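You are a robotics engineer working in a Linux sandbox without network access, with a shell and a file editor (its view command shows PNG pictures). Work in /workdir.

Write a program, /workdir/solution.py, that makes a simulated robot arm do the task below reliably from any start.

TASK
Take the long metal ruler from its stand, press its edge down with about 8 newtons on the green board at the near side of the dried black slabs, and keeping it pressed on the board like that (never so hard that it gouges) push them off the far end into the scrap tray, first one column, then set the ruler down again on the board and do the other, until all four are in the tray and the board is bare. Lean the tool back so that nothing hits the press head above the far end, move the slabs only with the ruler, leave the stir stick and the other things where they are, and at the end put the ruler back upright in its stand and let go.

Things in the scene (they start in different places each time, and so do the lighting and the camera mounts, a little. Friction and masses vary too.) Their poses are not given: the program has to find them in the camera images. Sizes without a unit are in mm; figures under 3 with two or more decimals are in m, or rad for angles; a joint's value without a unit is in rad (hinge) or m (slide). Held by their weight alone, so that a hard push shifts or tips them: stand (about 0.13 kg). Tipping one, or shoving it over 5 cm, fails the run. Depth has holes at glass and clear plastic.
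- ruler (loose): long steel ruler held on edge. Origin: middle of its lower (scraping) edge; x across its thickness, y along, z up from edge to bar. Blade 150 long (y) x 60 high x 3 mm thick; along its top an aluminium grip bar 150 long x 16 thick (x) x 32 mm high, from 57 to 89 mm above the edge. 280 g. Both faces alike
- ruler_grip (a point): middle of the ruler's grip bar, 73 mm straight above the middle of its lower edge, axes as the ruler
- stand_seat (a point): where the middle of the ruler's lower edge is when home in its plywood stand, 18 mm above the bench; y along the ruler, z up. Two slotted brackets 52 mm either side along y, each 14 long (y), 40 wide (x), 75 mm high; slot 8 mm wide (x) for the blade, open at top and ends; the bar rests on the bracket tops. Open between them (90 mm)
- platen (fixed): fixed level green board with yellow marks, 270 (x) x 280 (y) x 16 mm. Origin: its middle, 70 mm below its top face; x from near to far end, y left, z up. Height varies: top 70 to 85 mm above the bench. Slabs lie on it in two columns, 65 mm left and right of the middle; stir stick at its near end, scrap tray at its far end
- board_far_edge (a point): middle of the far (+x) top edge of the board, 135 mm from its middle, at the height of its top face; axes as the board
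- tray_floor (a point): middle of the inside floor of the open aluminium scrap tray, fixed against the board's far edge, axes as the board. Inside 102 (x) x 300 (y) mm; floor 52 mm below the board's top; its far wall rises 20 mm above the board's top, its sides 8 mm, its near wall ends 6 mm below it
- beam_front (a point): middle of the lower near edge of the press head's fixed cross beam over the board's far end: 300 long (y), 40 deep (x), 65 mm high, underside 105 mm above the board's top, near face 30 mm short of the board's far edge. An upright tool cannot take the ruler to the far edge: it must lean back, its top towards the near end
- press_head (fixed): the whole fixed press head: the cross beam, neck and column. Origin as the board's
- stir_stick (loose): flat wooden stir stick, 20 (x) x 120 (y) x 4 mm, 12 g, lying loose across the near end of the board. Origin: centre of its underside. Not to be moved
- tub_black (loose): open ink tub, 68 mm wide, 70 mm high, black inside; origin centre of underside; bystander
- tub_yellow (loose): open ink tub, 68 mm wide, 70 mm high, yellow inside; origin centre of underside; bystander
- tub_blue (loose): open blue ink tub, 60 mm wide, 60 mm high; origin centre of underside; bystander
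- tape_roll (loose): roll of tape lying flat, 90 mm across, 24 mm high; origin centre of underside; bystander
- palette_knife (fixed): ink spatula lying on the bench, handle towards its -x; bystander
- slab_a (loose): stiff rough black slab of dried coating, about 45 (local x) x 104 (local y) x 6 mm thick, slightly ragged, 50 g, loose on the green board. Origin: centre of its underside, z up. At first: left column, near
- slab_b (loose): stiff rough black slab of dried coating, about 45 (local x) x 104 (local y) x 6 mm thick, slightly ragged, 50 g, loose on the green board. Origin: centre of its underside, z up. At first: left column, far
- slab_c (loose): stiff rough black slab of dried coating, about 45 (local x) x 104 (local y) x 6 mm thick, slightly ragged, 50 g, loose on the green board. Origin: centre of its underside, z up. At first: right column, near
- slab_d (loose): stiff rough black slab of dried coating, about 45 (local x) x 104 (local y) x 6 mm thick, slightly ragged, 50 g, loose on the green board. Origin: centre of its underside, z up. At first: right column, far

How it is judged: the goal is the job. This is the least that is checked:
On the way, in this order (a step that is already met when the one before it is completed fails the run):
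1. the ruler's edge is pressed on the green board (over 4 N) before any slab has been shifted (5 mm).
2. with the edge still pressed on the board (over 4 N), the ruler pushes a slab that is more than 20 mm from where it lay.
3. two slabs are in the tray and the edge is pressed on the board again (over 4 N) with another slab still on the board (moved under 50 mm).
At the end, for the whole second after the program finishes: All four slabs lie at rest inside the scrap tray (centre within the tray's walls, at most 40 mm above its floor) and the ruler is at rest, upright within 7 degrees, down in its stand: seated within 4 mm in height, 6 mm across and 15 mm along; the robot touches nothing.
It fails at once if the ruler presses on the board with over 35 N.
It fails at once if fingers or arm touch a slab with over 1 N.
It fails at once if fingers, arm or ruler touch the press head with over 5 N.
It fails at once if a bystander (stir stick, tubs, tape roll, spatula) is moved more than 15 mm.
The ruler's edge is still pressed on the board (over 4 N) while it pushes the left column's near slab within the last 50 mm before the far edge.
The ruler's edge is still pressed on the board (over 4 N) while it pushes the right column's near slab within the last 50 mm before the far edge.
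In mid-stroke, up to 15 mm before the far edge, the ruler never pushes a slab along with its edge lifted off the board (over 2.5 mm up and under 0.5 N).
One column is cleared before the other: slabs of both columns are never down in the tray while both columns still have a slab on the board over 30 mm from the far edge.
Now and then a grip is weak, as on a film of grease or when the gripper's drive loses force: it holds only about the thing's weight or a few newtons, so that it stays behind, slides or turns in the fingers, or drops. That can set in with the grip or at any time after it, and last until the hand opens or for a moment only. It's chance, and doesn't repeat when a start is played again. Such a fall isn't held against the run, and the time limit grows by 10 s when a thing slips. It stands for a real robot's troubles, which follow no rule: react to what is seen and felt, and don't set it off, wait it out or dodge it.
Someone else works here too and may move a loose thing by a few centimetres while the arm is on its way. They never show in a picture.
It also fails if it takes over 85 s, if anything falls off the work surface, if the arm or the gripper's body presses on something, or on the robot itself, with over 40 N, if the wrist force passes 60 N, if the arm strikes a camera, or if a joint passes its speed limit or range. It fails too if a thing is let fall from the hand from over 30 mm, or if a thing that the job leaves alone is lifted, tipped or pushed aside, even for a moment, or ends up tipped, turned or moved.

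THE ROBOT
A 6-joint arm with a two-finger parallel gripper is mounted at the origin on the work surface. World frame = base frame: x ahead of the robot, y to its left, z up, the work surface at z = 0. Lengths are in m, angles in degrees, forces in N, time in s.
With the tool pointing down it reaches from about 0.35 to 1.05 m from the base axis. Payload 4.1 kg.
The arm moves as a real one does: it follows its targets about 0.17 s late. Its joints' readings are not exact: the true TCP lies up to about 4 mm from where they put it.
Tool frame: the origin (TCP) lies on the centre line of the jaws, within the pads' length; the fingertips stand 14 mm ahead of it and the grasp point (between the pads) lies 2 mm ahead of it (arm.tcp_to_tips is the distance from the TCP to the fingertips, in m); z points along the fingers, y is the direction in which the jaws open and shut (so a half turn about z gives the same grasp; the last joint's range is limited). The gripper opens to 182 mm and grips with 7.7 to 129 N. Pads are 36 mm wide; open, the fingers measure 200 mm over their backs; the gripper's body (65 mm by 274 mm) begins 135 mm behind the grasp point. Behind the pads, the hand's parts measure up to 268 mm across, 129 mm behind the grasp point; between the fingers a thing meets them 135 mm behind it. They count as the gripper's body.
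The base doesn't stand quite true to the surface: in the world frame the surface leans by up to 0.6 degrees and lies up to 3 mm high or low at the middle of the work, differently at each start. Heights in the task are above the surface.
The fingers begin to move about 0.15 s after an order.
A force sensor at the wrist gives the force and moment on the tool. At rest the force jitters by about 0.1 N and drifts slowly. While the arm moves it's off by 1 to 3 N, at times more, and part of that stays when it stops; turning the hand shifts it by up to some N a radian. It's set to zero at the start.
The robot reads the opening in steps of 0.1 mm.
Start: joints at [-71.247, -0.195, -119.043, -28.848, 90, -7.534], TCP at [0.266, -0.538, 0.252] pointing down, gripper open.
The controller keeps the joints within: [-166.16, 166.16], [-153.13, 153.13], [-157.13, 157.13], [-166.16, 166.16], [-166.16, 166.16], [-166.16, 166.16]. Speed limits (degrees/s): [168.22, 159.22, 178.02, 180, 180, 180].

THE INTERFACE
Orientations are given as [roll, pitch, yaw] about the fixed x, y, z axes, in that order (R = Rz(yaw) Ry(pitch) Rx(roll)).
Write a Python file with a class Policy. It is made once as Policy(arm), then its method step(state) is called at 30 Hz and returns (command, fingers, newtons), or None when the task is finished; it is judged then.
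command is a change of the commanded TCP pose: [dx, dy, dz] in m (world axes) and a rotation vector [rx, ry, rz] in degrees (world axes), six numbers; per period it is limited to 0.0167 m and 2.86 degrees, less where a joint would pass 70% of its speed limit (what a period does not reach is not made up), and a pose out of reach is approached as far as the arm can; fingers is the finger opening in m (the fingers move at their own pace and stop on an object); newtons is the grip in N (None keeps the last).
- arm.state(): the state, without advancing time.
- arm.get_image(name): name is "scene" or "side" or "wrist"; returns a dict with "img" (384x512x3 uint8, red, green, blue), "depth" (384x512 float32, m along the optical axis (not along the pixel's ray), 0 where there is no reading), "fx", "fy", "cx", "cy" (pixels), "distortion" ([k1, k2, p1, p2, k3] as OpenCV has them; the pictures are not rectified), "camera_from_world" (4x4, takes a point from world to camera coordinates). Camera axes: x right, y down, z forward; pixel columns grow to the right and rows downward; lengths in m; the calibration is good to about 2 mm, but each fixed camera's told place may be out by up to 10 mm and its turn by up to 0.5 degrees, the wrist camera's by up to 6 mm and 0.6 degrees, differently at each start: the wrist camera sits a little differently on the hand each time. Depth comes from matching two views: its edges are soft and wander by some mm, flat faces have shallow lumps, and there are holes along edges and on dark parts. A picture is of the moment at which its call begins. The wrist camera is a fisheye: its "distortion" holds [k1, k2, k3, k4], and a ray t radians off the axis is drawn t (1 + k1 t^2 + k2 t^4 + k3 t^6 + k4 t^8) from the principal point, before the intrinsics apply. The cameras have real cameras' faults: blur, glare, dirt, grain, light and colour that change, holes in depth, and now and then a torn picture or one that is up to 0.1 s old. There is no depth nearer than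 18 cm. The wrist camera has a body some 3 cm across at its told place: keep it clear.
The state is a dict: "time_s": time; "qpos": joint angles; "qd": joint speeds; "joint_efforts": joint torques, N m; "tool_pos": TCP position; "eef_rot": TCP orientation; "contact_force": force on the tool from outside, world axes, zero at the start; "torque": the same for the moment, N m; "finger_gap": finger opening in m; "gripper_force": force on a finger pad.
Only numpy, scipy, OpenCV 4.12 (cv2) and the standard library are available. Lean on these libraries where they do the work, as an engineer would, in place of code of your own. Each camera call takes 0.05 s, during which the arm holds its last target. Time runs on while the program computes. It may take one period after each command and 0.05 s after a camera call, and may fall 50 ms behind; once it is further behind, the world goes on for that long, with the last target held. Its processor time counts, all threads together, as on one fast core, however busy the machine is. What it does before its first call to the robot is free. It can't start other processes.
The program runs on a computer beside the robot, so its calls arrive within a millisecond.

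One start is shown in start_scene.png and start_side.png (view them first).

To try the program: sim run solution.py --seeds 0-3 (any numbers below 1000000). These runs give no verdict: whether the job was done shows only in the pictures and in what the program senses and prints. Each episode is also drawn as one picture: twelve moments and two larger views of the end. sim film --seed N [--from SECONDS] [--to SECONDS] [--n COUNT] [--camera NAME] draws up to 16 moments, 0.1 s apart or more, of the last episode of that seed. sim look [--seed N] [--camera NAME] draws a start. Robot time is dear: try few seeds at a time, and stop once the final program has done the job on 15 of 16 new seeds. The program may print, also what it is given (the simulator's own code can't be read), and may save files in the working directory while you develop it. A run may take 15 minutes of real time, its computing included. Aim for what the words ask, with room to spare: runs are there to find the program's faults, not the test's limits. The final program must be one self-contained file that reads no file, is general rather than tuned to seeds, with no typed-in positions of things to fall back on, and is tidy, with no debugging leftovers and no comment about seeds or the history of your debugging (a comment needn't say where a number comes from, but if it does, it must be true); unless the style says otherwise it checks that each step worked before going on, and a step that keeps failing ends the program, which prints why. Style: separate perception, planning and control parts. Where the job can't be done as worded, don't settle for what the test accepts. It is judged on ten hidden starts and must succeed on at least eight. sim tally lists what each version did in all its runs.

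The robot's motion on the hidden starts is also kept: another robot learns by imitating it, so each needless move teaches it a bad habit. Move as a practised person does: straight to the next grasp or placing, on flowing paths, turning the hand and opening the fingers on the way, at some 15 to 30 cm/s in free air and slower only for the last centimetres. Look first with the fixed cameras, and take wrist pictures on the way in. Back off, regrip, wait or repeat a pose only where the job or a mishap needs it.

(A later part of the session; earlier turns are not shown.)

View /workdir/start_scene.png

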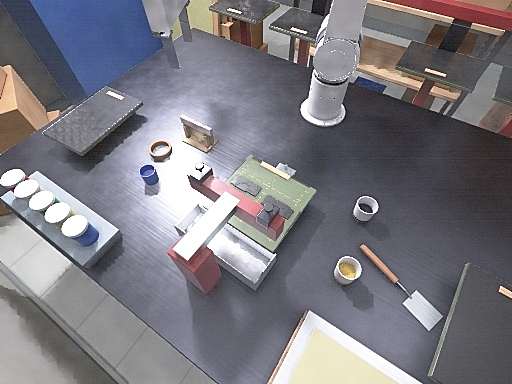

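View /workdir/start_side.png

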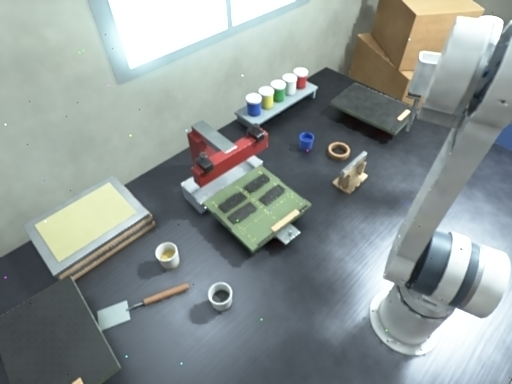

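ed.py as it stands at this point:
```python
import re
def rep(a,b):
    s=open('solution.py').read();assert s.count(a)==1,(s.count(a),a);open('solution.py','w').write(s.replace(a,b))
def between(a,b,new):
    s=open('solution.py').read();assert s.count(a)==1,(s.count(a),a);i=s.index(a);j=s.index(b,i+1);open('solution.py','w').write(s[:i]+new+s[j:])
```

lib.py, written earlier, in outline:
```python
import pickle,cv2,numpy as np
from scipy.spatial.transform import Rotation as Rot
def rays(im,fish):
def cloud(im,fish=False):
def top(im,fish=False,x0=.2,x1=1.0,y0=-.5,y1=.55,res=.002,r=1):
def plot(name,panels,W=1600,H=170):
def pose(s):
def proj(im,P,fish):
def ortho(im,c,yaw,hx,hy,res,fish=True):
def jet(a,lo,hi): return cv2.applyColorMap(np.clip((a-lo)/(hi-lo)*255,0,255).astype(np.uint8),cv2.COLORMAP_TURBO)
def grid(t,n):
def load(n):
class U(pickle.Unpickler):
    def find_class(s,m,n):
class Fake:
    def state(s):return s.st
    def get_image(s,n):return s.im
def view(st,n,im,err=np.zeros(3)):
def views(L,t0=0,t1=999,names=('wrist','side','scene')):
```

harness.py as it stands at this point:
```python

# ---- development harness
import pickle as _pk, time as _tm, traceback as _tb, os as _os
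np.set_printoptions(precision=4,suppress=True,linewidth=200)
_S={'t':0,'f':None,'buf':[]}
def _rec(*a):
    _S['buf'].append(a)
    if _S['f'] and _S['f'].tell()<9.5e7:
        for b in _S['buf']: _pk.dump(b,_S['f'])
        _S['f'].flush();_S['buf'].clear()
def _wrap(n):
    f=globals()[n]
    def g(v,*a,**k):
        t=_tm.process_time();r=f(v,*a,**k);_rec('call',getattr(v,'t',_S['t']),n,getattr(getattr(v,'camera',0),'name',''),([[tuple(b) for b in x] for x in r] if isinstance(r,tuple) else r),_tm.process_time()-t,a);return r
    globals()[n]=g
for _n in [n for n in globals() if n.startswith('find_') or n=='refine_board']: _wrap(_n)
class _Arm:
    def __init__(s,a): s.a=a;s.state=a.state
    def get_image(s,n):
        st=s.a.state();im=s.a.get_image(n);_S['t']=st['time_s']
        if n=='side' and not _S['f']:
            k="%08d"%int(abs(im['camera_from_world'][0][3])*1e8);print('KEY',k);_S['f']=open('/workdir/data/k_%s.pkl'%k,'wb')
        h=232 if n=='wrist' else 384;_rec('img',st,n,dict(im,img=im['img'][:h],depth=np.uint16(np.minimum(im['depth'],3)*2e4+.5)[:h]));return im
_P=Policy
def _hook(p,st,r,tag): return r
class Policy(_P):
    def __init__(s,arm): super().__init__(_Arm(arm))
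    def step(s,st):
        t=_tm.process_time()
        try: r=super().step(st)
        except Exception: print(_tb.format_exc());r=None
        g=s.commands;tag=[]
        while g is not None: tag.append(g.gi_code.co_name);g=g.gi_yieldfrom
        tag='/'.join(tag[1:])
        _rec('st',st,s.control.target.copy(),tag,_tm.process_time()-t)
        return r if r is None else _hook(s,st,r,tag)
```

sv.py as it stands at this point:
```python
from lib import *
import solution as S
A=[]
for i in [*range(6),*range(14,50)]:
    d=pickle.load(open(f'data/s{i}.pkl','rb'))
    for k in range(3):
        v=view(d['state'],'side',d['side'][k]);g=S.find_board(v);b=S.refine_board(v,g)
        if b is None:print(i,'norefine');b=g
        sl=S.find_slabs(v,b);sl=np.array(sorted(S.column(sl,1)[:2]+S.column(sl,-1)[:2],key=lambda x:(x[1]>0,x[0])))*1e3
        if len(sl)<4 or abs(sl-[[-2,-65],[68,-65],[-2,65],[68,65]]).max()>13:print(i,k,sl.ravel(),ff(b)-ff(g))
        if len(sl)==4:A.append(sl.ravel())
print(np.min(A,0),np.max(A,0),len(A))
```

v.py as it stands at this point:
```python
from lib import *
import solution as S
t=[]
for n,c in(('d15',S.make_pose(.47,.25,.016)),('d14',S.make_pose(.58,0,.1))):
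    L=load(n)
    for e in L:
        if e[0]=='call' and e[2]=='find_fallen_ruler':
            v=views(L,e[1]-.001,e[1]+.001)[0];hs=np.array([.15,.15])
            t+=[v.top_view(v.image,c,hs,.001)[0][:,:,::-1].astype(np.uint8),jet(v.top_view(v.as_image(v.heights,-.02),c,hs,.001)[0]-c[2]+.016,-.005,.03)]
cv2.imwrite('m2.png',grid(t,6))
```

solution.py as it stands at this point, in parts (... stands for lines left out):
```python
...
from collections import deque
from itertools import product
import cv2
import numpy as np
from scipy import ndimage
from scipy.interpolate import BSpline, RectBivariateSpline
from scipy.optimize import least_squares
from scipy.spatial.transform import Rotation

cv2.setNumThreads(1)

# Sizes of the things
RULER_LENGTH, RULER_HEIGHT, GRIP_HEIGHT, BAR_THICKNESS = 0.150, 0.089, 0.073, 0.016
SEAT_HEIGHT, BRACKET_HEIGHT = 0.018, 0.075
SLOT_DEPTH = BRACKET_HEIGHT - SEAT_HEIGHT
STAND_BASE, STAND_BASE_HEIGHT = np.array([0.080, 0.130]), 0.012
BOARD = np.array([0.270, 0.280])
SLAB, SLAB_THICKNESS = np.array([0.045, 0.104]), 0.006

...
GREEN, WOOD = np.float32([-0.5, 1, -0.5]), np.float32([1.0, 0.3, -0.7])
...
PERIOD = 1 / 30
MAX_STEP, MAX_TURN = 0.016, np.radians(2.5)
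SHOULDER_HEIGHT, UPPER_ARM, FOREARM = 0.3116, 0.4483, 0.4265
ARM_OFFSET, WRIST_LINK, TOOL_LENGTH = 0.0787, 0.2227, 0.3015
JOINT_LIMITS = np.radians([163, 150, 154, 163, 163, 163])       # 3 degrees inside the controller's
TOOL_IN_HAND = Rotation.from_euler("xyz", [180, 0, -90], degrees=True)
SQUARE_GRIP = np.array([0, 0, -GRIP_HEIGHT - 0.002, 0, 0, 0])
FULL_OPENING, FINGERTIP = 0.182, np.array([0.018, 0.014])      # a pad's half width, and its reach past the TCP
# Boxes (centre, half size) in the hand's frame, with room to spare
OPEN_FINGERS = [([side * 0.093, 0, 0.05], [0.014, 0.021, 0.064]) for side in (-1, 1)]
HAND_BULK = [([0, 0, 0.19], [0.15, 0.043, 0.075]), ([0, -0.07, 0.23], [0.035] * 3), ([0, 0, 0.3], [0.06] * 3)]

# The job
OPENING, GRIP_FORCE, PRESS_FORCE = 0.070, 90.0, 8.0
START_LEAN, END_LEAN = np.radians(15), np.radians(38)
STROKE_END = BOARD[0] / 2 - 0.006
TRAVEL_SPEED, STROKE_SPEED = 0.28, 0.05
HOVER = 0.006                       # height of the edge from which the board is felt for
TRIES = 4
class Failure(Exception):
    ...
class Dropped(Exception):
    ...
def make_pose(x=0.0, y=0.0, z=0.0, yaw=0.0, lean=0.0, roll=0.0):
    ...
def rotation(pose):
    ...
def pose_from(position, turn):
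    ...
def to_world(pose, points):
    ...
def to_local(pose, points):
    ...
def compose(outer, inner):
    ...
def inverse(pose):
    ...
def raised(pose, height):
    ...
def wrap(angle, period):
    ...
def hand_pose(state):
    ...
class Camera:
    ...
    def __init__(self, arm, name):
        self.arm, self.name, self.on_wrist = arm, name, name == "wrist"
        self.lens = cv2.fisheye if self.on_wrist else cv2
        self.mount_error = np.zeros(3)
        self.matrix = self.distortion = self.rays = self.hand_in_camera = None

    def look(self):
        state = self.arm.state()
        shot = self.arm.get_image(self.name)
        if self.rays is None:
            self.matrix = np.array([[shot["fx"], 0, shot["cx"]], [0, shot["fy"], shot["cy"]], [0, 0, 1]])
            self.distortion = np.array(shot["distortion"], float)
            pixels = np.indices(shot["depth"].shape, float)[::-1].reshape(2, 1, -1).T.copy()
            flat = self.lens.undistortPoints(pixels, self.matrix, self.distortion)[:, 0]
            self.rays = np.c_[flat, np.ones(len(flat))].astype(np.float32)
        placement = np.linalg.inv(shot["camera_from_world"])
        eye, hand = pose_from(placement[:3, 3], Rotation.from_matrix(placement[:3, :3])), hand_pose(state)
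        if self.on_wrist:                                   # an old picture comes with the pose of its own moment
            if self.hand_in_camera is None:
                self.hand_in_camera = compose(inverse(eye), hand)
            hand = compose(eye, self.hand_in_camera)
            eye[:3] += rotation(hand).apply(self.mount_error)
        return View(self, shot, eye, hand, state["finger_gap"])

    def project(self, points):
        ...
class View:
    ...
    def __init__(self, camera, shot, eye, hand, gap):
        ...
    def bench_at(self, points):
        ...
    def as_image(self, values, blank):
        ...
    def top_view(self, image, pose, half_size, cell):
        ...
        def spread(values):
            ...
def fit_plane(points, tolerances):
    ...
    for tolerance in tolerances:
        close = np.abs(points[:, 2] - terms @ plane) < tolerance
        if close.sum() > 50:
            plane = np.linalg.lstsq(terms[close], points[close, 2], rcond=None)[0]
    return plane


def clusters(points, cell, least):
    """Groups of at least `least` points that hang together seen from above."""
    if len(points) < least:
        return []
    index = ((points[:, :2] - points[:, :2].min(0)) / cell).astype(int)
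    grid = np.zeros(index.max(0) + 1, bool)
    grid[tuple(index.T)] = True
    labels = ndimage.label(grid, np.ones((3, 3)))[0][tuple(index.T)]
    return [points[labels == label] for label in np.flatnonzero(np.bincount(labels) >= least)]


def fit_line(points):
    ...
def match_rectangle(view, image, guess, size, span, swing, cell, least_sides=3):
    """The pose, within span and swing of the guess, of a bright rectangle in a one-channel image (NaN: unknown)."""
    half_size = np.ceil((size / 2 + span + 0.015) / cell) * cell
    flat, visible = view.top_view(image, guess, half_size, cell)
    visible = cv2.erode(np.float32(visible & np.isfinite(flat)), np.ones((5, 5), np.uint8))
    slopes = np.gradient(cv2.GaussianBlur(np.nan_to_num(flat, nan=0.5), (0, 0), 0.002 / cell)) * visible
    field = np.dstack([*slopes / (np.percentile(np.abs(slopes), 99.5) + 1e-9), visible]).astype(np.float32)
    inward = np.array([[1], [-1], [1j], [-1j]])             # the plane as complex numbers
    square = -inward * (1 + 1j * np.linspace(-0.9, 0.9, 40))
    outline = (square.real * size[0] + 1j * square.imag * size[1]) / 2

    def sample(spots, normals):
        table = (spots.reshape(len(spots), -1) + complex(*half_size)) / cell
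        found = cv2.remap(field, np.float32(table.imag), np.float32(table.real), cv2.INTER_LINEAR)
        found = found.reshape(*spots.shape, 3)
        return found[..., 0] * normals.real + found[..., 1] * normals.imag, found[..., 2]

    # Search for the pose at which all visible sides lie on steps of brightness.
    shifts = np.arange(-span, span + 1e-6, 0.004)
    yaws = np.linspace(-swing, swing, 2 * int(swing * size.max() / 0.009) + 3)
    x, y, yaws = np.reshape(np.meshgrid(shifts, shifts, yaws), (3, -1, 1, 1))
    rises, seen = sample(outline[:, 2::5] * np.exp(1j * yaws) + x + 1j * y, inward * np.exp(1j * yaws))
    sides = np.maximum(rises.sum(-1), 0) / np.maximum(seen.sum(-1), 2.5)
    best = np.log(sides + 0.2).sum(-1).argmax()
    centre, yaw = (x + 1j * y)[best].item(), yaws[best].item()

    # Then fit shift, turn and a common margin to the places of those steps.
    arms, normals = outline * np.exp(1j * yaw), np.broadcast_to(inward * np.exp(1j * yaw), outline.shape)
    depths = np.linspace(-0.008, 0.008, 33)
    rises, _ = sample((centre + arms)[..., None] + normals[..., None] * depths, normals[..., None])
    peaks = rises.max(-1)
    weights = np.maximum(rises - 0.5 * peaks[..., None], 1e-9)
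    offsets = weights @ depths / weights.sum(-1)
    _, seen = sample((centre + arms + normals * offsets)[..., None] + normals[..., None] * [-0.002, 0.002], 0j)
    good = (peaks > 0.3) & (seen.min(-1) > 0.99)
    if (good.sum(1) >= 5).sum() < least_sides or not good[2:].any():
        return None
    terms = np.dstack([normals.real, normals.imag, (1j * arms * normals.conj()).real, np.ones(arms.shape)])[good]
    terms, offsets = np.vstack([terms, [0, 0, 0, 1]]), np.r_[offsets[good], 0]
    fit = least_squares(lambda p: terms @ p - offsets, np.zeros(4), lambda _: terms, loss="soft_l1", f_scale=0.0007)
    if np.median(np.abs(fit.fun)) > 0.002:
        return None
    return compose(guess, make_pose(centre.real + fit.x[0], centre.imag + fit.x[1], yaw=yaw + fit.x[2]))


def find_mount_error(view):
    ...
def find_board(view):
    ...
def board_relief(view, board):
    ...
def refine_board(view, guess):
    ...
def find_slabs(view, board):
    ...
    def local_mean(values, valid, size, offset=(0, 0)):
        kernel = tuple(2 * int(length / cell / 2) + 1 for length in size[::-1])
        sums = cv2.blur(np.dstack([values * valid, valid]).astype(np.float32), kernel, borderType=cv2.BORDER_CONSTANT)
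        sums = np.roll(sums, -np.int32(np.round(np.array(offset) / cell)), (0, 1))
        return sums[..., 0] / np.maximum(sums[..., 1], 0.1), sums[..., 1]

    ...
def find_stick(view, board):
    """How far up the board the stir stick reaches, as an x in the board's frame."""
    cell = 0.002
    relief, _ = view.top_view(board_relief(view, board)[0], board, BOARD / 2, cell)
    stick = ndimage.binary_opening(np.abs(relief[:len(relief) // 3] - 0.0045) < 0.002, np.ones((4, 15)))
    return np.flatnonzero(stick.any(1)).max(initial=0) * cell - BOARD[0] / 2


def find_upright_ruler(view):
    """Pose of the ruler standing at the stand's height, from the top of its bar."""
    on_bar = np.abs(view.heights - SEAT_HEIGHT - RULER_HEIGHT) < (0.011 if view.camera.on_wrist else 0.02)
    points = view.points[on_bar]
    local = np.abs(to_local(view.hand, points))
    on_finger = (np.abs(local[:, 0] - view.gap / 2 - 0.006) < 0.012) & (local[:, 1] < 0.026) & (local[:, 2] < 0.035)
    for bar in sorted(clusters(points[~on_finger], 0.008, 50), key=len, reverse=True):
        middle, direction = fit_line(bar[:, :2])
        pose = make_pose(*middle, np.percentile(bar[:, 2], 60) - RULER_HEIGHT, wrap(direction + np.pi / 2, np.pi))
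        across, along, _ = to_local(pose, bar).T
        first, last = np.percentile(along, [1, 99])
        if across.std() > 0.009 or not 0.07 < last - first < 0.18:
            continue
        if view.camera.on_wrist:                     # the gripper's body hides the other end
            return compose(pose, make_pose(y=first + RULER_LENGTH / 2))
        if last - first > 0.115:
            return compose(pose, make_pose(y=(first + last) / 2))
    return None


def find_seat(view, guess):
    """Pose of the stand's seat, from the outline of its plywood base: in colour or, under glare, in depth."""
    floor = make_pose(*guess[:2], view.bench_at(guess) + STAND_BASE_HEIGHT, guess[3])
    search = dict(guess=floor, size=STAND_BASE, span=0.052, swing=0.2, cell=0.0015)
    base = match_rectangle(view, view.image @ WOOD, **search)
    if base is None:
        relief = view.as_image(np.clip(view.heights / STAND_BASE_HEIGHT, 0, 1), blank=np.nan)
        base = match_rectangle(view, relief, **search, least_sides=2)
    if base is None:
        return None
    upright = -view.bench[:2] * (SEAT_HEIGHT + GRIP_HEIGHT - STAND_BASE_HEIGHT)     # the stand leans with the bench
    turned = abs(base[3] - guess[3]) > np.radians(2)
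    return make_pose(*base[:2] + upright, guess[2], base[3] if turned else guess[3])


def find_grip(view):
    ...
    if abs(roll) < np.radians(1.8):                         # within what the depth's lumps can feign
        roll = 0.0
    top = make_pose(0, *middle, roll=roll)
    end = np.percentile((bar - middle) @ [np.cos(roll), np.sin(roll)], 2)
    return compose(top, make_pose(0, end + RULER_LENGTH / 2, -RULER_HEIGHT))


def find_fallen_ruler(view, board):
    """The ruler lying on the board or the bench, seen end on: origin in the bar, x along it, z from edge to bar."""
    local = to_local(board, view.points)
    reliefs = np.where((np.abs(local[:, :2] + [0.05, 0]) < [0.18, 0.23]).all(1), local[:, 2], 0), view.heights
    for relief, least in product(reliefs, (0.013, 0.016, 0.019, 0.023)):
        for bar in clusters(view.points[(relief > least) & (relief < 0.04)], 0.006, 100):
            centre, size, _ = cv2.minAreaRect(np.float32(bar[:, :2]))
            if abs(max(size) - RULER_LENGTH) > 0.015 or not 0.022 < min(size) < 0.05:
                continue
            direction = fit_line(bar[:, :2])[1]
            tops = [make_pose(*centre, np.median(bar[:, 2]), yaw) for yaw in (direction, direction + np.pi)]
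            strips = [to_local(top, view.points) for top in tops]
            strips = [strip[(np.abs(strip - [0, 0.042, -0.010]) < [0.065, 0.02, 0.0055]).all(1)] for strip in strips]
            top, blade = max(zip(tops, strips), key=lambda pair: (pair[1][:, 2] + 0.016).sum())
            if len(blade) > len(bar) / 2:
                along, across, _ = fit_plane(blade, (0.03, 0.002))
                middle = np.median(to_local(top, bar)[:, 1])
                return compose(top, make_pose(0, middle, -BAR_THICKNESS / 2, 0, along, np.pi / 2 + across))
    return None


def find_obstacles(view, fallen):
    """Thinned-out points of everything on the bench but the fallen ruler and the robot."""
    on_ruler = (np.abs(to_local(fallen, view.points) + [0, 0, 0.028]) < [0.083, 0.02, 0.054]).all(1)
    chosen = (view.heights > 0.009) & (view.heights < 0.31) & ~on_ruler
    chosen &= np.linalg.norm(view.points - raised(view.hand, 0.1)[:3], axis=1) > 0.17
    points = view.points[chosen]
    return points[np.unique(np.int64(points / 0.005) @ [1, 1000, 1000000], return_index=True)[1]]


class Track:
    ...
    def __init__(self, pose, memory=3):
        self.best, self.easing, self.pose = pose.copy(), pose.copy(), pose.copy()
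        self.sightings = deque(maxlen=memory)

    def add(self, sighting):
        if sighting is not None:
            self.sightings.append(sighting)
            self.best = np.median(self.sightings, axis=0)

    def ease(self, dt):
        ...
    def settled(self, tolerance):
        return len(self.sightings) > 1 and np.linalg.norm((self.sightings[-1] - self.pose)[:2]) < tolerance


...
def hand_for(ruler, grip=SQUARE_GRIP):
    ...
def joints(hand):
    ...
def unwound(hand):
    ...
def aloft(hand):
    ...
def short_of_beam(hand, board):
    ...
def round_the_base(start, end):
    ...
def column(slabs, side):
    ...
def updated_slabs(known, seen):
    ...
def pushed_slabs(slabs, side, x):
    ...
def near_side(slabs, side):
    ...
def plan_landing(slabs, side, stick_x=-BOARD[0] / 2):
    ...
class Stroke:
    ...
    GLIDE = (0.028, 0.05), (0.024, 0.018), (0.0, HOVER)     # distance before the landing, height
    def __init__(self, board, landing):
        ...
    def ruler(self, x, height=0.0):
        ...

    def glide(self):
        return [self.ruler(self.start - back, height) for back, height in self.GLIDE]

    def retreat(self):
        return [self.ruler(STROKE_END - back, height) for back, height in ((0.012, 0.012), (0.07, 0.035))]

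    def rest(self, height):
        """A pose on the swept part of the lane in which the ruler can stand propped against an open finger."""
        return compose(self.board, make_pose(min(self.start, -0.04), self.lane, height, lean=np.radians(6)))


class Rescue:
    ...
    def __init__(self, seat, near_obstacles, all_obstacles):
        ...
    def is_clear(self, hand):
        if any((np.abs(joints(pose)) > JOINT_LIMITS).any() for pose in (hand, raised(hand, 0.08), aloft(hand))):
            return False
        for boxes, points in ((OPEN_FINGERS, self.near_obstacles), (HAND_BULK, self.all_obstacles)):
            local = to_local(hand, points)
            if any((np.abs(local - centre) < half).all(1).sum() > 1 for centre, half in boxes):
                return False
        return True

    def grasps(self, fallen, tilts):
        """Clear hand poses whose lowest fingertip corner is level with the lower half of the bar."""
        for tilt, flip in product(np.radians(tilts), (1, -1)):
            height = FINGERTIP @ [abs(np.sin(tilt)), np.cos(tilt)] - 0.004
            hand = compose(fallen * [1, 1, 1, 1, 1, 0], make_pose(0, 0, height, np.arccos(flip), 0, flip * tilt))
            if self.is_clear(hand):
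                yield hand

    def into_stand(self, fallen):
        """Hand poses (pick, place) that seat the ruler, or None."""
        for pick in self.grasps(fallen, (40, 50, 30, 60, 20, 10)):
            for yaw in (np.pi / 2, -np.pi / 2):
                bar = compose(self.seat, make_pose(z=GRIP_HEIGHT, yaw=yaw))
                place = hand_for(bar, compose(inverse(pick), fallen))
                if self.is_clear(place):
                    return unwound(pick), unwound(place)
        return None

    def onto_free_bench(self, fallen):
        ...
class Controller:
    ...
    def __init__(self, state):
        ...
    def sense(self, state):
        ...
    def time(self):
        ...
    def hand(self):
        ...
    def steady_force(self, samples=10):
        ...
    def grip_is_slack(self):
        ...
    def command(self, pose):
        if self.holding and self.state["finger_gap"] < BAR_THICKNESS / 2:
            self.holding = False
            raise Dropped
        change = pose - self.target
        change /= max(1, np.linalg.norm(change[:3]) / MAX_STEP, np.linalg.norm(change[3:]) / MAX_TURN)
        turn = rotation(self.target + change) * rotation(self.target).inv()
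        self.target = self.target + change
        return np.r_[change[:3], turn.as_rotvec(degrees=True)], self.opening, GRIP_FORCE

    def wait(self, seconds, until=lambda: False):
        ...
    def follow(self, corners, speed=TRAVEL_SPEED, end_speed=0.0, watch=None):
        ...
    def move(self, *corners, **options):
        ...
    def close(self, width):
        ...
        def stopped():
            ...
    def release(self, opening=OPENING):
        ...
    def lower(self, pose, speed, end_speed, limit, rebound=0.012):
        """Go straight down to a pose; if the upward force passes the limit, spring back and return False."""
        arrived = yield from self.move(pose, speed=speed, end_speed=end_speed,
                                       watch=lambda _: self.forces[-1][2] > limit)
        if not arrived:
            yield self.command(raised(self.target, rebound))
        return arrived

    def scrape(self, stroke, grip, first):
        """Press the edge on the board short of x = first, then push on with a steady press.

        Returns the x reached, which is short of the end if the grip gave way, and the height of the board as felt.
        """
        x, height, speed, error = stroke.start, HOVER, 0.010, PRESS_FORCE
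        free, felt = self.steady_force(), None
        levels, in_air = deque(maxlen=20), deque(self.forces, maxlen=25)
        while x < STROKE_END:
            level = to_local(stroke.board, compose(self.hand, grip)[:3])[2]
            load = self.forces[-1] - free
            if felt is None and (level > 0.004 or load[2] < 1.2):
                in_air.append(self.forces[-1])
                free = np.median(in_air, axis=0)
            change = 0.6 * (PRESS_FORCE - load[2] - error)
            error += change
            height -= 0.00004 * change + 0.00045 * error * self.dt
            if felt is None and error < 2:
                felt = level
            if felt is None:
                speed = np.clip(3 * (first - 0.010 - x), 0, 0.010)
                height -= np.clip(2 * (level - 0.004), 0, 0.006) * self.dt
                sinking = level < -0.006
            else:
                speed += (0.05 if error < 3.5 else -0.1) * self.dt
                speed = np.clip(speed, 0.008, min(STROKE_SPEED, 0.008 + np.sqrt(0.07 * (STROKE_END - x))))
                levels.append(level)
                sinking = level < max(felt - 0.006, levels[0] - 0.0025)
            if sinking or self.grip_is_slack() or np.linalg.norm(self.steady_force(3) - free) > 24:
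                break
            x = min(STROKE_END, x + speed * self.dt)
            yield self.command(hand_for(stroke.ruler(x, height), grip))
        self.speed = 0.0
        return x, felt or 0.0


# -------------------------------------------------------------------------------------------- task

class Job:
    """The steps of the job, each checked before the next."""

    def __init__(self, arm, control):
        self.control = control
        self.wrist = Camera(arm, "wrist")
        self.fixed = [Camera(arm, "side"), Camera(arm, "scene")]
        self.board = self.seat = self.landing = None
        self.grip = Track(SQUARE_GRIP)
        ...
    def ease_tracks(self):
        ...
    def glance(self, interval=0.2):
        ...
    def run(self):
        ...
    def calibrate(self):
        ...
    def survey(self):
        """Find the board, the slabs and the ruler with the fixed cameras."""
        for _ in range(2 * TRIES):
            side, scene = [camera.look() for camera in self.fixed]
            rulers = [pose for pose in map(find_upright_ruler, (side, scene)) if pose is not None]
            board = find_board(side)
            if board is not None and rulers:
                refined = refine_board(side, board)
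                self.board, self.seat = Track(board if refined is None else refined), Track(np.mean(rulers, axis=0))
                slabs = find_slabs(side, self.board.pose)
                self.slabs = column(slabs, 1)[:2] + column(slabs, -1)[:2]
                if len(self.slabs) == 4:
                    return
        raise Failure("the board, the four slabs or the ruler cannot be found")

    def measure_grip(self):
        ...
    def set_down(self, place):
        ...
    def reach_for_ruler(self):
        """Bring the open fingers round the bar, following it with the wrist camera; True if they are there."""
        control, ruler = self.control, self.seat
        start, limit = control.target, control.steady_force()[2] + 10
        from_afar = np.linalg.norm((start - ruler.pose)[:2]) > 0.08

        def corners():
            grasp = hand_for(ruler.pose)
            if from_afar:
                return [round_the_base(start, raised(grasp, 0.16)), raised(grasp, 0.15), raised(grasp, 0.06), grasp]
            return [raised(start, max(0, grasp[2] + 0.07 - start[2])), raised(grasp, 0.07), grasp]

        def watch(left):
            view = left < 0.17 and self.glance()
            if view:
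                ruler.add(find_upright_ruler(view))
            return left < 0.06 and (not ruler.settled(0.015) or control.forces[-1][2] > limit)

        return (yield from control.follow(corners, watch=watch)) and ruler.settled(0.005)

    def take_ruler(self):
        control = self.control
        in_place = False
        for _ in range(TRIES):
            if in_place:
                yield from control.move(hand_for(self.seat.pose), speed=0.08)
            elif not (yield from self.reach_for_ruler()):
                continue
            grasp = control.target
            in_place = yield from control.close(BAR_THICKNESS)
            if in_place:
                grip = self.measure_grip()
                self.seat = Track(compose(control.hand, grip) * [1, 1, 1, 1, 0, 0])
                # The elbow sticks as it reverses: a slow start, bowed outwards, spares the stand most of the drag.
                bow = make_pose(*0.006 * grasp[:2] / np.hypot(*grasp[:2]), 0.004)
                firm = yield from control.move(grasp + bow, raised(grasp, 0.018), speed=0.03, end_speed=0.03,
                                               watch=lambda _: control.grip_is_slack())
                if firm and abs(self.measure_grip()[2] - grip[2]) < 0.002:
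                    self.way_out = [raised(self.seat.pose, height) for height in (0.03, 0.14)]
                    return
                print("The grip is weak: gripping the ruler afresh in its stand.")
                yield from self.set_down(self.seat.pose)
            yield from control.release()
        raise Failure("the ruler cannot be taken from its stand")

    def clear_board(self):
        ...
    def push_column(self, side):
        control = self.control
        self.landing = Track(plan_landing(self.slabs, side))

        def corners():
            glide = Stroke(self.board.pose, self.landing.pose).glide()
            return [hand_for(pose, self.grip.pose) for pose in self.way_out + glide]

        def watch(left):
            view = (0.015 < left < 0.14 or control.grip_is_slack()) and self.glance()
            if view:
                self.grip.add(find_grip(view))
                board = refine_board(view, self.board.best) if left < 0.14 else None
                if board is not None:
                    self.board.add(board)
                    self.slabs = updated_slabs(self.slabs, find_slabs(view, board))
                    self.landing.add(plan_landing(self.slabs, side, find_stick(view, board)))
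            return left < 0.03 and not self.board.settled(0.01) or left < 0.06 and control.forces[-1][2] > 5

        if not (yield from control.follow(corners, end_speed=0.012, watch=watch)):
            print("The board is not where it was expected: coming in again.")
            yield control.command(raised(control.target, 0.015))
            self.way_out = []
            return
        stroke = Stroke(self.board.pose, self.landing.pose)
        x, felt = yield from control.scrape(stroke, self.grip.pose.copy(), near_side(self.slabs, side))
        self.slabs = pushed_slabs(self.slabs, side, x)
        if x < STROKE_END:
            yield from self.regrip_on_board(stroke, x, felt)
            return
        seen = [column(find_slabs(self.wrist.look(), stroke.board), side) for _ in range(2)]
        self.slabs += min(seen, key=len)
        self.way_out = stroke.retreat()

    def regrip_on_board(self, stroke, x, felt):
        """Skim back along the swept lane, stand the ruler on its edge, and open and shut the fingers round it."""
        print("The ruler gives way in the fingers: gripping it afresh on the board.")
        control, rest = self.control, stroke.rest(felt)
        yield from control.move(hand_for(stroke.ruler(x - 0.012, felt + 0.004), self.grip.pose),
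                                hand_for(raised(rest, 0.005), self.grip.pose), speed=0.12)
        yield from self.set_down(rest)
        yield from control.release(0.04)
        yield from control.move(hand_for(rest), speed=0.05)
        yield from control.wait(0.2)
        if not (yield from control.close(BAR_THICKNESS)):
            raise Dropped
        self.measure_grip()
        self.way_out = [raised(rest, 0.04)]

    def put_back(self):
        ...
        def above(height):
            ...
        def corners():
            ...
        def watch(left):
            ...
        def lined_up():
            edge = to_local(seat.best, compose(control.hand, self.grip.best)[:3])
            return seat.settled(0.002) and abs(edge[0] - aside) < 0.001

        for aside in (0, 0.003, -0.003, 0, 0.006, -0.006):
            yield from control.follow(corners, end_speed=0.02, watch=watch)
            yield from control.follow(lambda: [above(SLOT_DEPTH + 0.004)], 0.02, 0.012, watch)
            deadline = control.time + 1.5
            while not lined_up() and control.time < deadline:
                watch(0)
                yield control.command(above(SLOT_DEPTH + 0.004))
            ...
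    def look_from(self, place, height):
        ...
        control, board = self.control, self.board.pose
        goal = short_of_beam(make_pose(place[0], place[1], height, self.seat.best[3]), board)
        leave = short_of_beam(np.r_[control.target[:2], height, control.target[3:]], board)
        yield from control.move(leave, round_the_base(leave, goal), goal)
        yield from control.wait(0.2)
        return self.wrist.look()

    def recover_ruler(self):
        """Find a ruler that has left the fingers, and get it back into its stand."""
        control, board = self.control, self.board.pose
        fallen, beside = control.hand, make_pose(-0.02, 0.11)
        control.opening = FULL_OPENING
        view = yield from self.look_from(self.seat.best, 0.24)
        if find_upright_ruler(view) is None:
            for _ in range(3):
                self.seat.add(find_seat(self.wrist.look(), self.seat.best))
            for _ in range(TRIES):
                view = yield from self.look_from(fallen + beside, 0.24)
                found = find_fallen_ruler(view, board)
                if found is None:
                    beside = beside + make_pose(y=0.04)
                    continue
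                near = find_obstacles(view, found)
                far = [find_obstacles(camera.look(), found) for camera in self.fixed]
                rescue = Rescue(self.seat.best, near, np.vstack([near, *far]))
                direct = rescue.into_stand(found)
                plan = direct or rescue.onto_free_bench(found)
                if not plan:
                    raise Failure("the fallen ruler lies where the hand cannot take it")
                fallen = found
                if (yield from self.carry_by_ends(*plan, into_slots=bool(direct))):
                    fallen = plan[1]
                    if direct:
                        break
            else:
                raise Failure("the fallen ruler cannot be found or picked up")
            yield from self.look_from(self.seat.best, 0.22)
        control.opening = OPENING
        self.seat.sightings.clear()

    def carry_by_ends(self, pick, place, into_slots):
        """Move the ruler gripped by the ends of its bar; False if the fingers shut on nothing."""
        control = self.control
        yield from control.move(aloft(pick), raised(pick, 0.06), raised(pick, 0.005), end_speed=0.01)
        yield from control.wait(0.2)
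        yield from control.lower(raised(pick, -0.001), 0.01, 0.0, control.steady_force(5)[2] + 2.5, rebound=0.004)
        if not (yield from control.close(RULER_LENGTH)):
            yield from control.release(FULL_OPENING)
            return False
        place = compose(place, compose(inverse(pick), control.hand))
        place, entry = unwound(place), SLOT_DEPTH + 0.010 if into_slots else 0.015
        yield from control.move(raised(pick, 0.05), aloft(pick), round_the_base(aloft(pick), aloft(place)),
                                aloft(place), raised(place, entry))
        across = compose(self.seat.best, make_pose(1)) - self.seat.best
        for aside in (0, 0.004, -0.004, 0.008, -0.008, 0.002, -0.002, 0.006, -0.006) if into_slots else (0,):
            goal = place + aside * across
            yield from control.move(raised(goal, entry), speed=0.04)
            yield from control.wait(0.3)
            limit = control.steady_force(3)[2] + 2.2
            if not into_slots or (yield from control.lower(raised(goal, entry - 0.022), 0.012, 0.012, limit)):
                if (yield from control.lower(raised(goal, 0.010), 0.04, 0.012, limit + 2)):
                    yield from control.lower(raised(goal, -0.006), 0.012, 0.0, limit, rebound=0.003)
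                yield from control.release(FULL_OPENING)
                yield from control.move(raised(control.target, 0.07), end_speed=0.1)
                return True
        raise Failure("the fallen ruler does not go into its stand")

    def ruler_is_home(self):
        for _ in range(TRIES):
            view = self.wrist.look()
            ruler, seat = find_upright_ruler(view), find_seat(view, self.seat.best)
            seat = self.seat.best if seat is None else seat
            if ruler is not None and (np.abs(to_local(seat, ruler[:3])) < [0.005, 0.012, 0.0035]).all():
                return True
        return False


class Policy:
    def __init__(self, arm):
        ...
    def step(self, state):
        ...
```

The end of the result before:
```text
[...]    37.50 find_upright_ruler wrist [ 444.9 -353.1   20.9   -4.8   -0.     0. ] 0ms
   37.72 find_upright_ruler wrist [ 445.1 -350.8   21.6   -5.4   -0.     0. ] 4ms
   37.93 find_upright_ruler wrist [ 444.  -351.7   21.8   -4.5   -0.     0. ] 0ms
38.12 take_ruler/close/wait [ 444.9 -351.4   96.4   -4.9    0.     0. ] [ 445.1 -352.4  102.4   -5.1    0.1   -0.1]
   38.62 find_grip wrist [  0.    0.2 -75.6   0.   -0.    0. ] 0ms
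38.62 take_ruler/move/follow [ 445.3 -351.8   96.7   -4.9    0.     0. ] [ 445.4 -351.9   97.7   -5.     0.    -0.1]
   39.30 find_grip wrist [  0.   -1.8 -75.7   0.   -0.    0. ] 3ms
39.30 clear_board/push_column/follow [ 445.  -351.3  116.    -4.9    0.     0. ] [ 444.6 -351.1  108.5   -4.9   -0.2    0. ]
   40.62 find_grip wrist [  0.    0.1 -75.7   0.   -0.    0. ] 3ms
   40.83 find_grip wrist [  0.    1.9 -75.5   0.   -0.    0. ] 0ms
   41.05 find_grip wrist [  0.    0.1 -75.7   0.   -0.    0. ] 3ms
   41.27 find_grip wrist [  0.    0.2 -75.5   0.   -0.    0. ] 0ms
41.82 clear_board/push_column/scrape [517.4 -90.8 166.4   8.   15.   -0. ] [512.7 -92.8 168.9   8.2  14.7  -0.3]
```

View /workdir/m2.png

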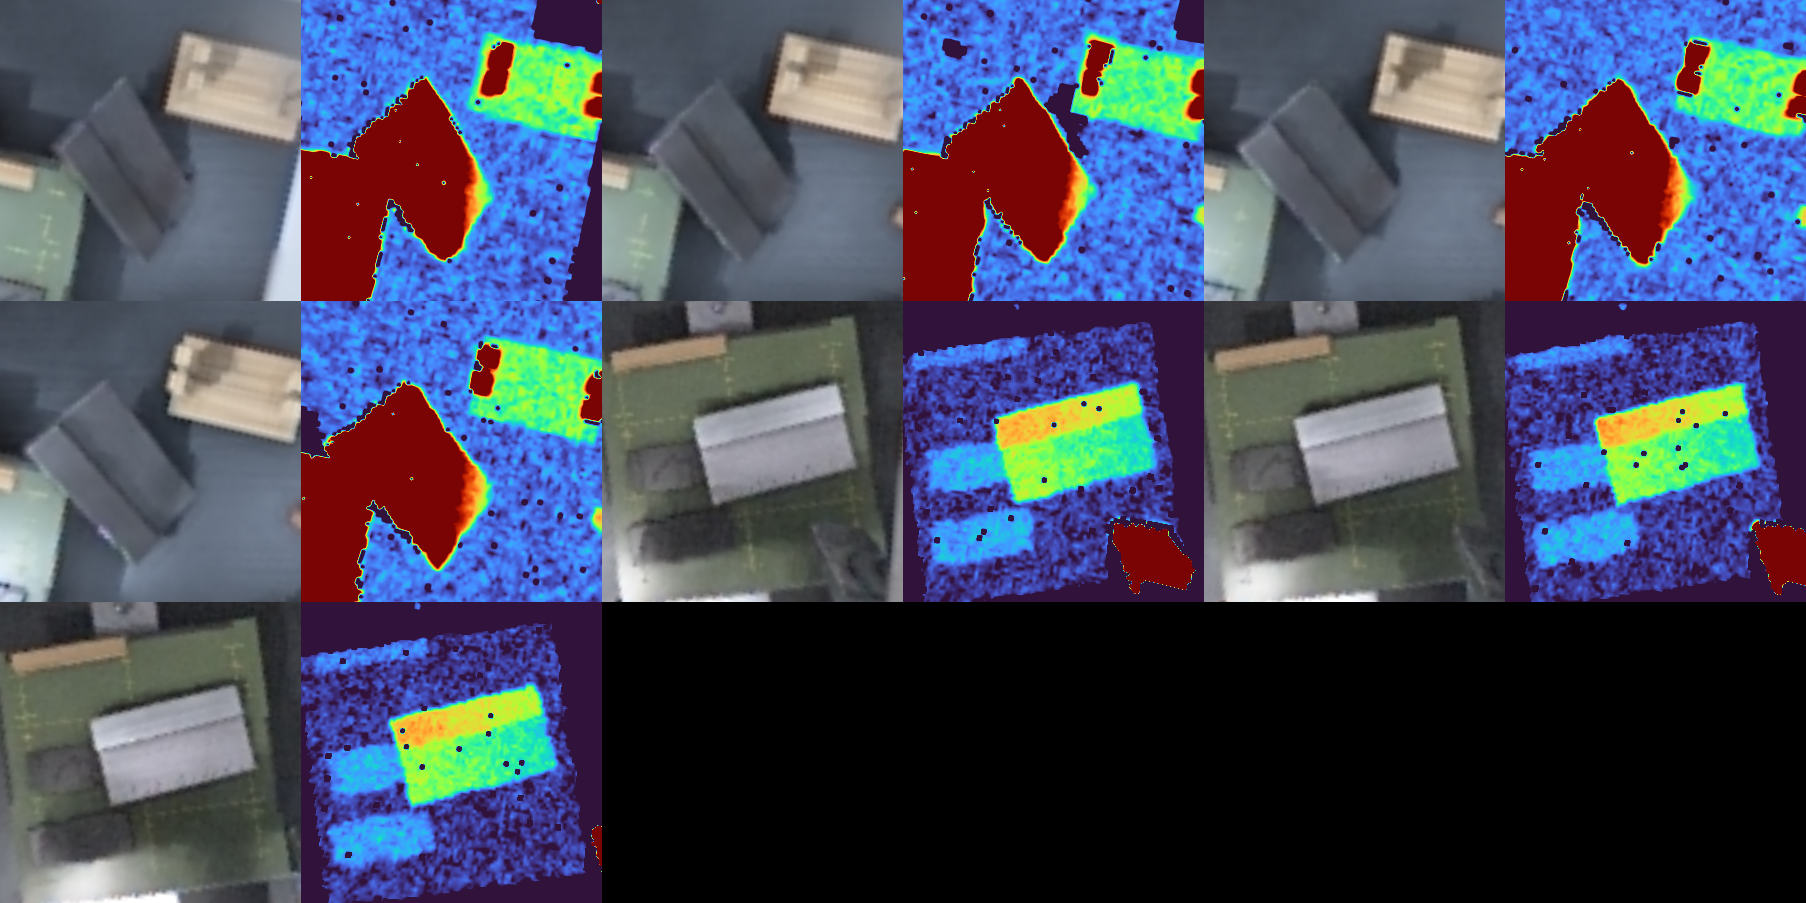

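```bash
cd /workdir; sed -i 's/9.5e7/6.3e7/' harness.py; cat > e1.py <<'E'
from ed import *
between('def find_fallen_ruler','def find_obstacles','''def find_fallen_ruler(view, board, seat):
    """The ruler lying or leaning somewhere, seen end on: origin in the bar, x along it, z from edge to bar."""
    def within(pose, centre, half):
        return (np.abs(to_local(pose, view.points) - centre) < half).all(1)

    known = within(board, [0, 0, -0.05], [0.139, 0.144, 0.058]) | within(board, [0.3, 0, 0], [0.165, 0.165, 0.3])
    known |= within(seat, [0, 0, -0.012], [0.044, 0.069, 0.010]) | within(seat, [0, 0, 0], [0.024, 0.063, 0.060])
    loose = view.points[~known & (view.heights > 0.006) & (view.heights < 0.165)]
    for thing in clusters(loose, 0.005, 250):
        ruler = fit_ruler(thing)
        if ruler is not None:
            return ruler
    return None


def fit_ruler(points):
    """The end-on pose of a ruler whose face these points are: a plate of its length with a step up to the bar."""
    step = (BAR_THICKNESS - BLADE_THICKNESS) / 2
    for _ in range(3):
        along, across, _ = np.linalg.svd(points - points.mean(0), full_matrices=False)[2]
        across *= np.sign(np.cross(along, across)[2])
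        face = pose_from(points.mean(0), Rotation.from_matrix(np.c_[along, across, np.cross(along, across)]))
        points = points[np.abs(to_local(face, points)[:, 2]) < 0.008]
        if len(points) < 200:
            return None
    angle = wrap(np.radians(cv2.minAreaRect(np.float32(to_local(face, points)[:, :2]))[2]), np.pi / 2)
    for frame in (compose(face, make_pose(yaw=angle + turn)) for turn in (0, np.pi)):
        x, y, z = to_local(frame, points).T
        first, last = np.percentile(x, [1, 99])
        middle = np.percentile(y, 1) + BAR_HEIGHT / 2
        terms = np.c_[x - (first + last) / 2, y - middle, np.ones_like(x), y > middle + BAR_HEIGHT / 2]
        fit = least_squares(lambda p: terms @ p - z, np.zeros(4), lambda _: terms, loss="soft_l1", f_scale=0.001)
        slope, tilt, top, drop = fit.x
        if abs(last - first - RULER_LENGTH) < 0.012 and abs(drop + step) < 0.0025 and np.ptp(y) < 0.11:
            inner = make_pose((first + last) / 2, middle, top - BAR_THICKNESS / 2, 0, slope, np.pi / 2 + tilt)
            return compose(frame, inner)
    return None


''')
rep('RULER_LENGTH, RULER_HEIGHT, GRIP_HEIGHT, BAR_THICKNESS = 0.150, 0.089, 0.073, 0.016','RULER_LENGTH, RULER_HEIGHT, GRIP_HEIGHT = 0.150, 0.089, 0.073\nBAR_HEIGHT, BAR_THICKNESS, BLADE_THICKNESS = 0.032, 0.016, 0.003')
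rep('''        fit = least_squares(lambda p: terms @ p - z, np.zeros(4), lambda _: terms, loss="soft_l1", f_scale=0.001)
        slope, tilt, top, drop = fit.x
''','''        slope, tilt, top, drop = fit_robustly(terms, z).x
''')
rep('''    terms, offsets = np.vstack([terms, [0, 0, 0, 1]]), np.r_[offsets[good], 0]
    fit = least_squares(lambda p: terms @ p - offsets, np.zeros(4), lambda _: terms, loss="soft_l1", f_scale=0.0007)''','''    fit = fit_robustly(np.vstack([terms, [0, 0, 0, 1]]), np.r_[offsets[good], 0])''')
rep('def clusters','''def fit_robustly(terms, lengths):
    """Linear least squares that gives little weight to misfits of over a millimetre."""
    return least_squares(lambda unknowns: terms @ unknowns - lengths, np.zeros(terms.shape[1]),
                         lambda _: terms.copy(), loss="soft_l1", f_scale=0.0007)


def clusters''')
rep('''    chosen = (view.heights > 0.009) & (view.heights < 0.31) & ~on_ruler
''','''    beside = np.linalg.norm(view.points - fallen[:3], axis=1) < 0.12
    chosen = (beside | (view.heights > 0.009)) & (view.heights < 0.31) & ~on_ruler
''')
rep('[0.014, 0.021, 0.064]','[0.013, 0.019, 0.066]')
rep('.sum() > 1 for','.sum() > 2 for')
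between('        """Clear hand poses whose','            hand = compose(fallen','''        """Clear hand poses round the ends of the bar, those with the deeper bite first."""
        for bite, tilt, flip in product((0.011, 0.007), np.radians(tilts), (1, -1)):
            height = FINGERTIP @ [abs(np.sin(tilt)), np.cos(tilt)] + BAR_THICKNESS / 2 - bite
''')
rep('(40, 50, 30, 60, 20, 10)','(30, 40, 20, 50, 60, 10, 0, -15)')
rep('''        sums = np.roll(sums, -np.int32(np.round(np.array(offset) / cell)), (0, 1))
''','''        sums = ndimage.shift(sums, np.r_[offset, 0] / -cell, order=0, mode="nearest")
''')
rep('''def find_upright_ruler(view):
    """Pose of the ruler standing at the stand's height, from the top of its bar."""
''','''def find_upright_ruler(view, board, near=None):
    """Pose of the ruler standing at the stand's height beside the board, from the top of its bar."""
''')
rep('''    points = view.points[on_bar]
''','''    points = view.points[on_bar]
    points = points[np.abs(to_local(board, points)[:, 1]) > 0.165]
    if near is not None:
        points = points[np.linalg.norm(points[:, :2] - near[:2], axis=1) < 0.16]
''')
rep('0.07 < last','0.05 < last')
between('            rulers = [pose for','                refined =','''            board = find_board(side)
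            ruler = None if board is None else find_ruler_from_afar((side, scene), board)
            if ruler is not None:
''')
rep('Track(np.mean(rulers, axis=0))','Track(ruler)')
rep('def find_seat','''def find_ruler_from_afar(views, board):
    """The upright ruler's pose, averaged over those of the fixed cameras that see it."""
    poses = [pose for pose in (find_upright_ruler(view, board) for view in views) if pose is not None]
    return np.mean(poses, axis=0) if poses else None


def find_seat''')
rep('ruler.add(find_upright_ruler(view))','ruler.add(find_upright_ruler(view, self.board.pose, ruler.best))')
rep('ruler, seat = find_upright_ruler(view), find_seat(view, self.seat.best)','ruler, seat = find_upright_ruler(view, self.board.pose, self.seat.best), find_seat(view, self.seat.best)')
rep('''        if sighting is not None:
            self.sightings''','''        self.misses = self.misses + 1 if sighting is None else 0
        if sighting is not None:
            self.sightings''')
rep('self.sightings = deque(maxlen=memory)','self.sightings, self.misses = deque(maxlen=memory), 0')
rep('''        return len(self.sightings) > 1 and np''','''        in_sight = len(self.sightings) > 1 and self.misses < 2
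        return in_sight and np''')
rep('''            elif not (yield from self.reach_for_ruler()):
                continue
''','''            elif not (yield from self.reach_for_ruler()):
                print("The ruler is not where it was: reaching for it again.")
                if self.seat.misses:
                    self.seat.sightings.clear()
                    self.seat.add(find_ruler_from_afar([camera.look() for camera in self.fixed], self.board.pose))
                continue
''')
rep('''        return (yield from control.follow(corners, watch=watch)) and ruler.settled(0.005)
''','''        if (yield from control.follow(corners, watch=watch)):
            return ruler.settled(0.007)
        yield control.command(raised(control.target, MAX_STEP))
        return False
''')
rep('raised(control.target, 0.015))','raised(control.target, MAX_STEP))')
rep('''                    self.way_out = [raised(self.seat.pose, height) for height in (0.03, 0.14)]
''','''                    self.way_out = [raised(self.seat.pose, height) for height in (0.03, 0.14)]
                    self.seat.add(find_seat(self.wrist.latest, self.seat.pose))
''')
rep('        return View(self, shot, eye, hand, state["finger_gap"])','        self.latest = View(self, shot, eye, hand, state["finger_gap"])\n        return self.latest')
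rep('self.hand_in_camera = None','self.hand_in_camera = self.latest = None')
rep('''                yield control.command(above(SLOT_DEPTH + 0.004))''','''                astray = np.linalg.norm((seat.best - control.hand)[:2])
                yield control.command(above(SLOT_DEPTH + np.clip(astray, 0.004, 0.012)))''')
between('    def scrape','# ------','''    def scrape(self, stroke, grip, first):
        """Press the edge on the board short of x = first, then push on with a steady press.

        Returns True at the stroke's end, and False if the ruler gives way or is blocked before it.
        """
        x, height, speed, error = stroke.start, HOVER, 0.010, PRESS_FORCE
        free, pressed_at = self.steady_force(), None
        in_air, errors, levels = deque(self.forces, maxlen=25), deque(maxlen=30), deque(maxlen=20)
        self.speed = 0.0
        while x < STROKE_END:
            level = to_local(stroke.board, compose(self.hand, grip)[:3])[2]
            press = self.forces[-1][2] - free[2]
            change = 0.6 * (PRESS_FORCE - press - error)
            error += change
            height -= 0.00004 * change + 0.00045 * error * self.dt
            if pressed_at is None and (level > 0.004 or press < 1.2):
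                in_air.append(self.forces[-1])
                free = np.median(in_air, axis=0)
                errors.clear()
            else:
                errors.append(error)
            if pressed_at is None and error < 2:
                pressed_at = level
            if pressed_at is None:
                speed = np.clip(3 * (first - 0.010 - x), 0, 0.010)
                height -= np.clip(2 * (level - 0.004), 0, 0.006) * self.dt
                sinking = level < -0.006
            else:
                speed += (0.05 if error < 3.5 else -0.1) * self.dt
                speed = np.clip(speed, 0.008, min(STROKE_SPEED, 0.008 + np.sqrt(0.07 * (STROKE_END - x))))
                levels.append(level)
                sinking = level < max(pressed_at - 0.006, levels[0] - 0.0025)
            soft = len(errors) == errors.maxlen and np.percentile(errors, 25) > 2
            blocked = np.linalg.norm(self.steady_force(3) - free) > 24
            if sinking or soft or blocked or self.grip_is_slack():
                return False
            x = min(STROKE_END, x + speed * self.dt)
            yield self.command(hand_for(stroke.ruler(x, height), grip))
        return True


''')
between('        x, felt = yield','        seen = [','''        try:
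            finished = yield from control.scrape(stroke, self.grip.pose.copy(), near_side(self.slabs, side))
        finally:
            x = to_local(stroke.board, compose(control.target, self.grip.pose)[:3])[0]
            self.slabs = pushed_slabs(self.slabs, side, x)
        if not finished:
            yield from self.regrip_on_board(stroke, x)
            return
''')
rep('stroke, x, felt):','stroke, x):');rep('stroke.rest(felt)','stroke.rest()');rep('felt + 0.004','0.005');rep('raised(rest, 0.005)','raised(rest, 0.006)')
rep('def rest(self, height)','def rest(self)');rep('self.lane, height, lean=np.radians(6)','self.lane, lean=np.radians(6)')
between('    def recover_ruler','    def carry_by_ends','''    def recover_ruler(self):
        """Find a ruler that has left the fingers, and see that it stands in its stand."""
        place, view = self.control.hand, None
        if np.linalg.norm((place - self.seat.best)[:2]) < 0.2:
            view = yield from self.look_from(self.seat.best, 0.24)
            self.seat.sightings.clear()
            self.seat.add(find_seat(view, self.seat.best))
        if view is None or find_upright_ruler(view, self.board.pose, self.seat.best) is None:
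            yield from self.stand_ruler_up(place)
            self.control.opening = OPENING
            yield from self.look_from(self.seat.best, 0.22)
        self.seat.sightings.clear()

    def stand_ruler_up(self, place):
        self.control.opening = FULL_OPENING
        for beside in (0.08, 0.08, 0.18, 0.0, 0.08):
            view = yield from self.look_from(place + make_pose(y=beside), 0.26)
            fallen = find_fallen_ruler(view, self.board.pose, self.seat.best)
            if fallen is None:
                continue
            near = find_obstacles(view, fallen)
            far = [find_obstacles(camera.look(), fallen) for camera in self.fixed]
            rescue = Rescue(self.seat.best, near, np.vstack([near, *far]))
            direct = rescue.into_stand(fallen)
            plan = direct or rescue.onto_free_bench(fallen)
            if not plan:
                raise Failure("the fallen ruler lies where the hand cannot take it")
            moved = yield from self.carry_by_ends(*plan, into_slots=bool(direct))
            if moved and direct:
                return
            place = plan[1] if moved else fallen
        raise Failure("the fallen ruler cannot be found or picked up")

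''')
rep('''            self.holding = False
            raise Dropped''','''            raise Dropped''')
rep('''        place, view = self.control.hand, None
''','''        self.control.opening, self.control.holding, self.control.speed = OPENING, False, 0.0
        place, view = self.control.hand, None
''')
s=open('harness.py').read()
s=s.replace("        g=s.commands;","        if r is None: s.job.fixed[1].look()\n        g=s.commands;").replace("n.startswith('find_')","n.startswith('find_') and 'afar' not in n")
open('harness.py','w').write(s)
E
python3 e1.py; python3 sv.py; cat > v.py <<'E'
from lib import *
import solution as S,time
for n in('d15','d14'):
    L=load(n);last=lambda k:[e[4] for e in L if e[0]=='call' and e[2]==k and e[4] is not None and e[1]<20][-1];B=last('refine_board');st=last('find_seat')
    for e in L:
        if e[0]=='call' and e[2]=='find_fallen_ruler':
            v=views(L,e[1]-.001,e[1]+.001)[0];t=time.time();f=S.find_fallen_ruler(v,B,st);print(n,ff(f))
            if f is not None:
                o=S.find_obstacles(v,f);R=S.Rescue(st,o,np.vstack([o]+[S.find_obstacles(w,f) for w in views(L,0,1,('side','scene'))]));p=R.into_stand(f);q=R.onto_free_bench(f);print('   ',p and [ff(x) for x in p],q and [ff(x) for x in q],time.time()-t)
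E
python3 v.py
```

```text
3 1 [ -6. -61.  68. -79.  -6.  63.  62.  59.] [-1.6  6.8  1.4 -0.2 -0.   0. ]
31 1 [  6. -67.   6.  57.  72.  57.] [-10.7   3.4   1.4  -0.4  -0.    0. ]
39 2 [  6. -67.  82. -65.  -2.  59.  70.  69.] [-5.4  4.3  0.8 -1.1 -0.   0. ]
41 1 [ -8. -65.  78. -79.  -2.  63.  74.  57.] [-3.7  3.4  0.8 -0.2 -0.   0. ]
41 2 [ -8. -69.  76. -73.  -4.  59.  72.  49.] [-1.6  3.   0.9 -0.8 -0.   0. ]
42 norefine
44 2 [ -6. -69.  62. -79.  -2.  65.  68.  59.] [-3.3 10.9  1.5 -0.3 -0.   0. ]
48 0 [  -2. -105.   68.  -69.   -4.   57.   72.   61.] [-4.6  7.1  1.1  0.3 -0.   0. ]
[ -12. -105.   60.  -79.  -12.   53.   60.   49.] [  8. -59.  82. -57.   6.  71.  80.  69.] 125
d15 [507.3 211.5  70.6  33.4 -27.2  61.8]
    [array([513.5, 215.6,  85.1, 213.4,  27.2, -20. ]), array([391.9, 340.7, 103.7, 257. ,  -0. ,  41.8])] [array([511.5, 214.3,  80.4,  33.4, -27.2,  -0. ]), array([214.2, 448.8,  24.7,  33.4,   0. ,  28.2])] 0.2532775402069092
d15 [507.7 212.   69.4  34.1 -28.2  62.3]
    [array([514. , 216.4,  83.8, 214.1,  28.2, -20. ]), array([391.8, 340.7, 103.6, 257. ,   0. ,  42.3])] [array([512. , 215. ,  79.1,  34.1, -28.2,   0. ]), array([248. , 521.4,  24.7,  34.1,   0. ,  27.7])] 0.21126103401184082
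d15 [507.5 211.8  69.3  32.  -26.9  61. ]
    [array([513.7, 215.7,  83.9, 212. ,  26.9, -20. ]), array([392. , 340.7, 103.9, 257. ,  -0. ,  41. ])] [array([511.7, 214.5,  79.1,  32. , -26.9,   0. ]), array([ 214.1, -457.7,   24.6,   32. ,   -0. ,   29. ])] 0.2169482707977295
d15 [507.5 212.8  68.6  33.9 -27.1  62.5]
    [array([513.7, 217. ,  83.1, 213.9,  27.1, -20. ]), array([391.8, 340.7, 103.5, 257. ,   0. ,  42.5])] [array([511.7, 215.6,  78.4,  33.9, -27.1,   0. ]), array([ 214.1, -457.4,   24.7,   33.9,   -0. ,   27.5])] 0.22054219245910645
d14 [545.4  13.4  93.9 -76.    2.8  90.4]
    [array([545.2,  14.2, 110.1, 104. ,  -2.8, -20. ]), array([ 461.5, -356.3,   94.8,   84.1,   -0. ,   70.4])] [array([545.3,  13.9, 104.8, -76. ,   2.8,  -0. ]), array([ 211.4, -453.1,   25. ,  -76. ,   -0. ,   -0.4])] 0.19138693809509277
d14 [545.4  14.5  93.8 -75.6   2.6  90.1]
    [array([545.2,  15.2, 110.1, 104.4,  -2.6, -20. ]), array([ 461.5, -356.3,   94.9,   84.1,   -0. ,   70.1])] [array([545.3,  15. , 104.8, -75.6,   2.6,   0. ]), array([ 211.3, -453.1,   25. ,  -75.6,   -0. ,   -0.1])] 0.1885075569152832
d14 [546.   13.7  93.9 -75.7   2.6  89.6]
    [array([545.8,  14.4, 110.2, 104.3,  -2.6, -20. ]), array([ 461.5, -356.3,   95.1,   84.1,   -0. ,   69.6])] [array([545.8,  14.4, 110.2, -75.7,   2.6,  20. ]), array([ 211.3, -453.2,   30.3,  -30.7,   -0. ,   20.4])] 0.1680757999420166
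```

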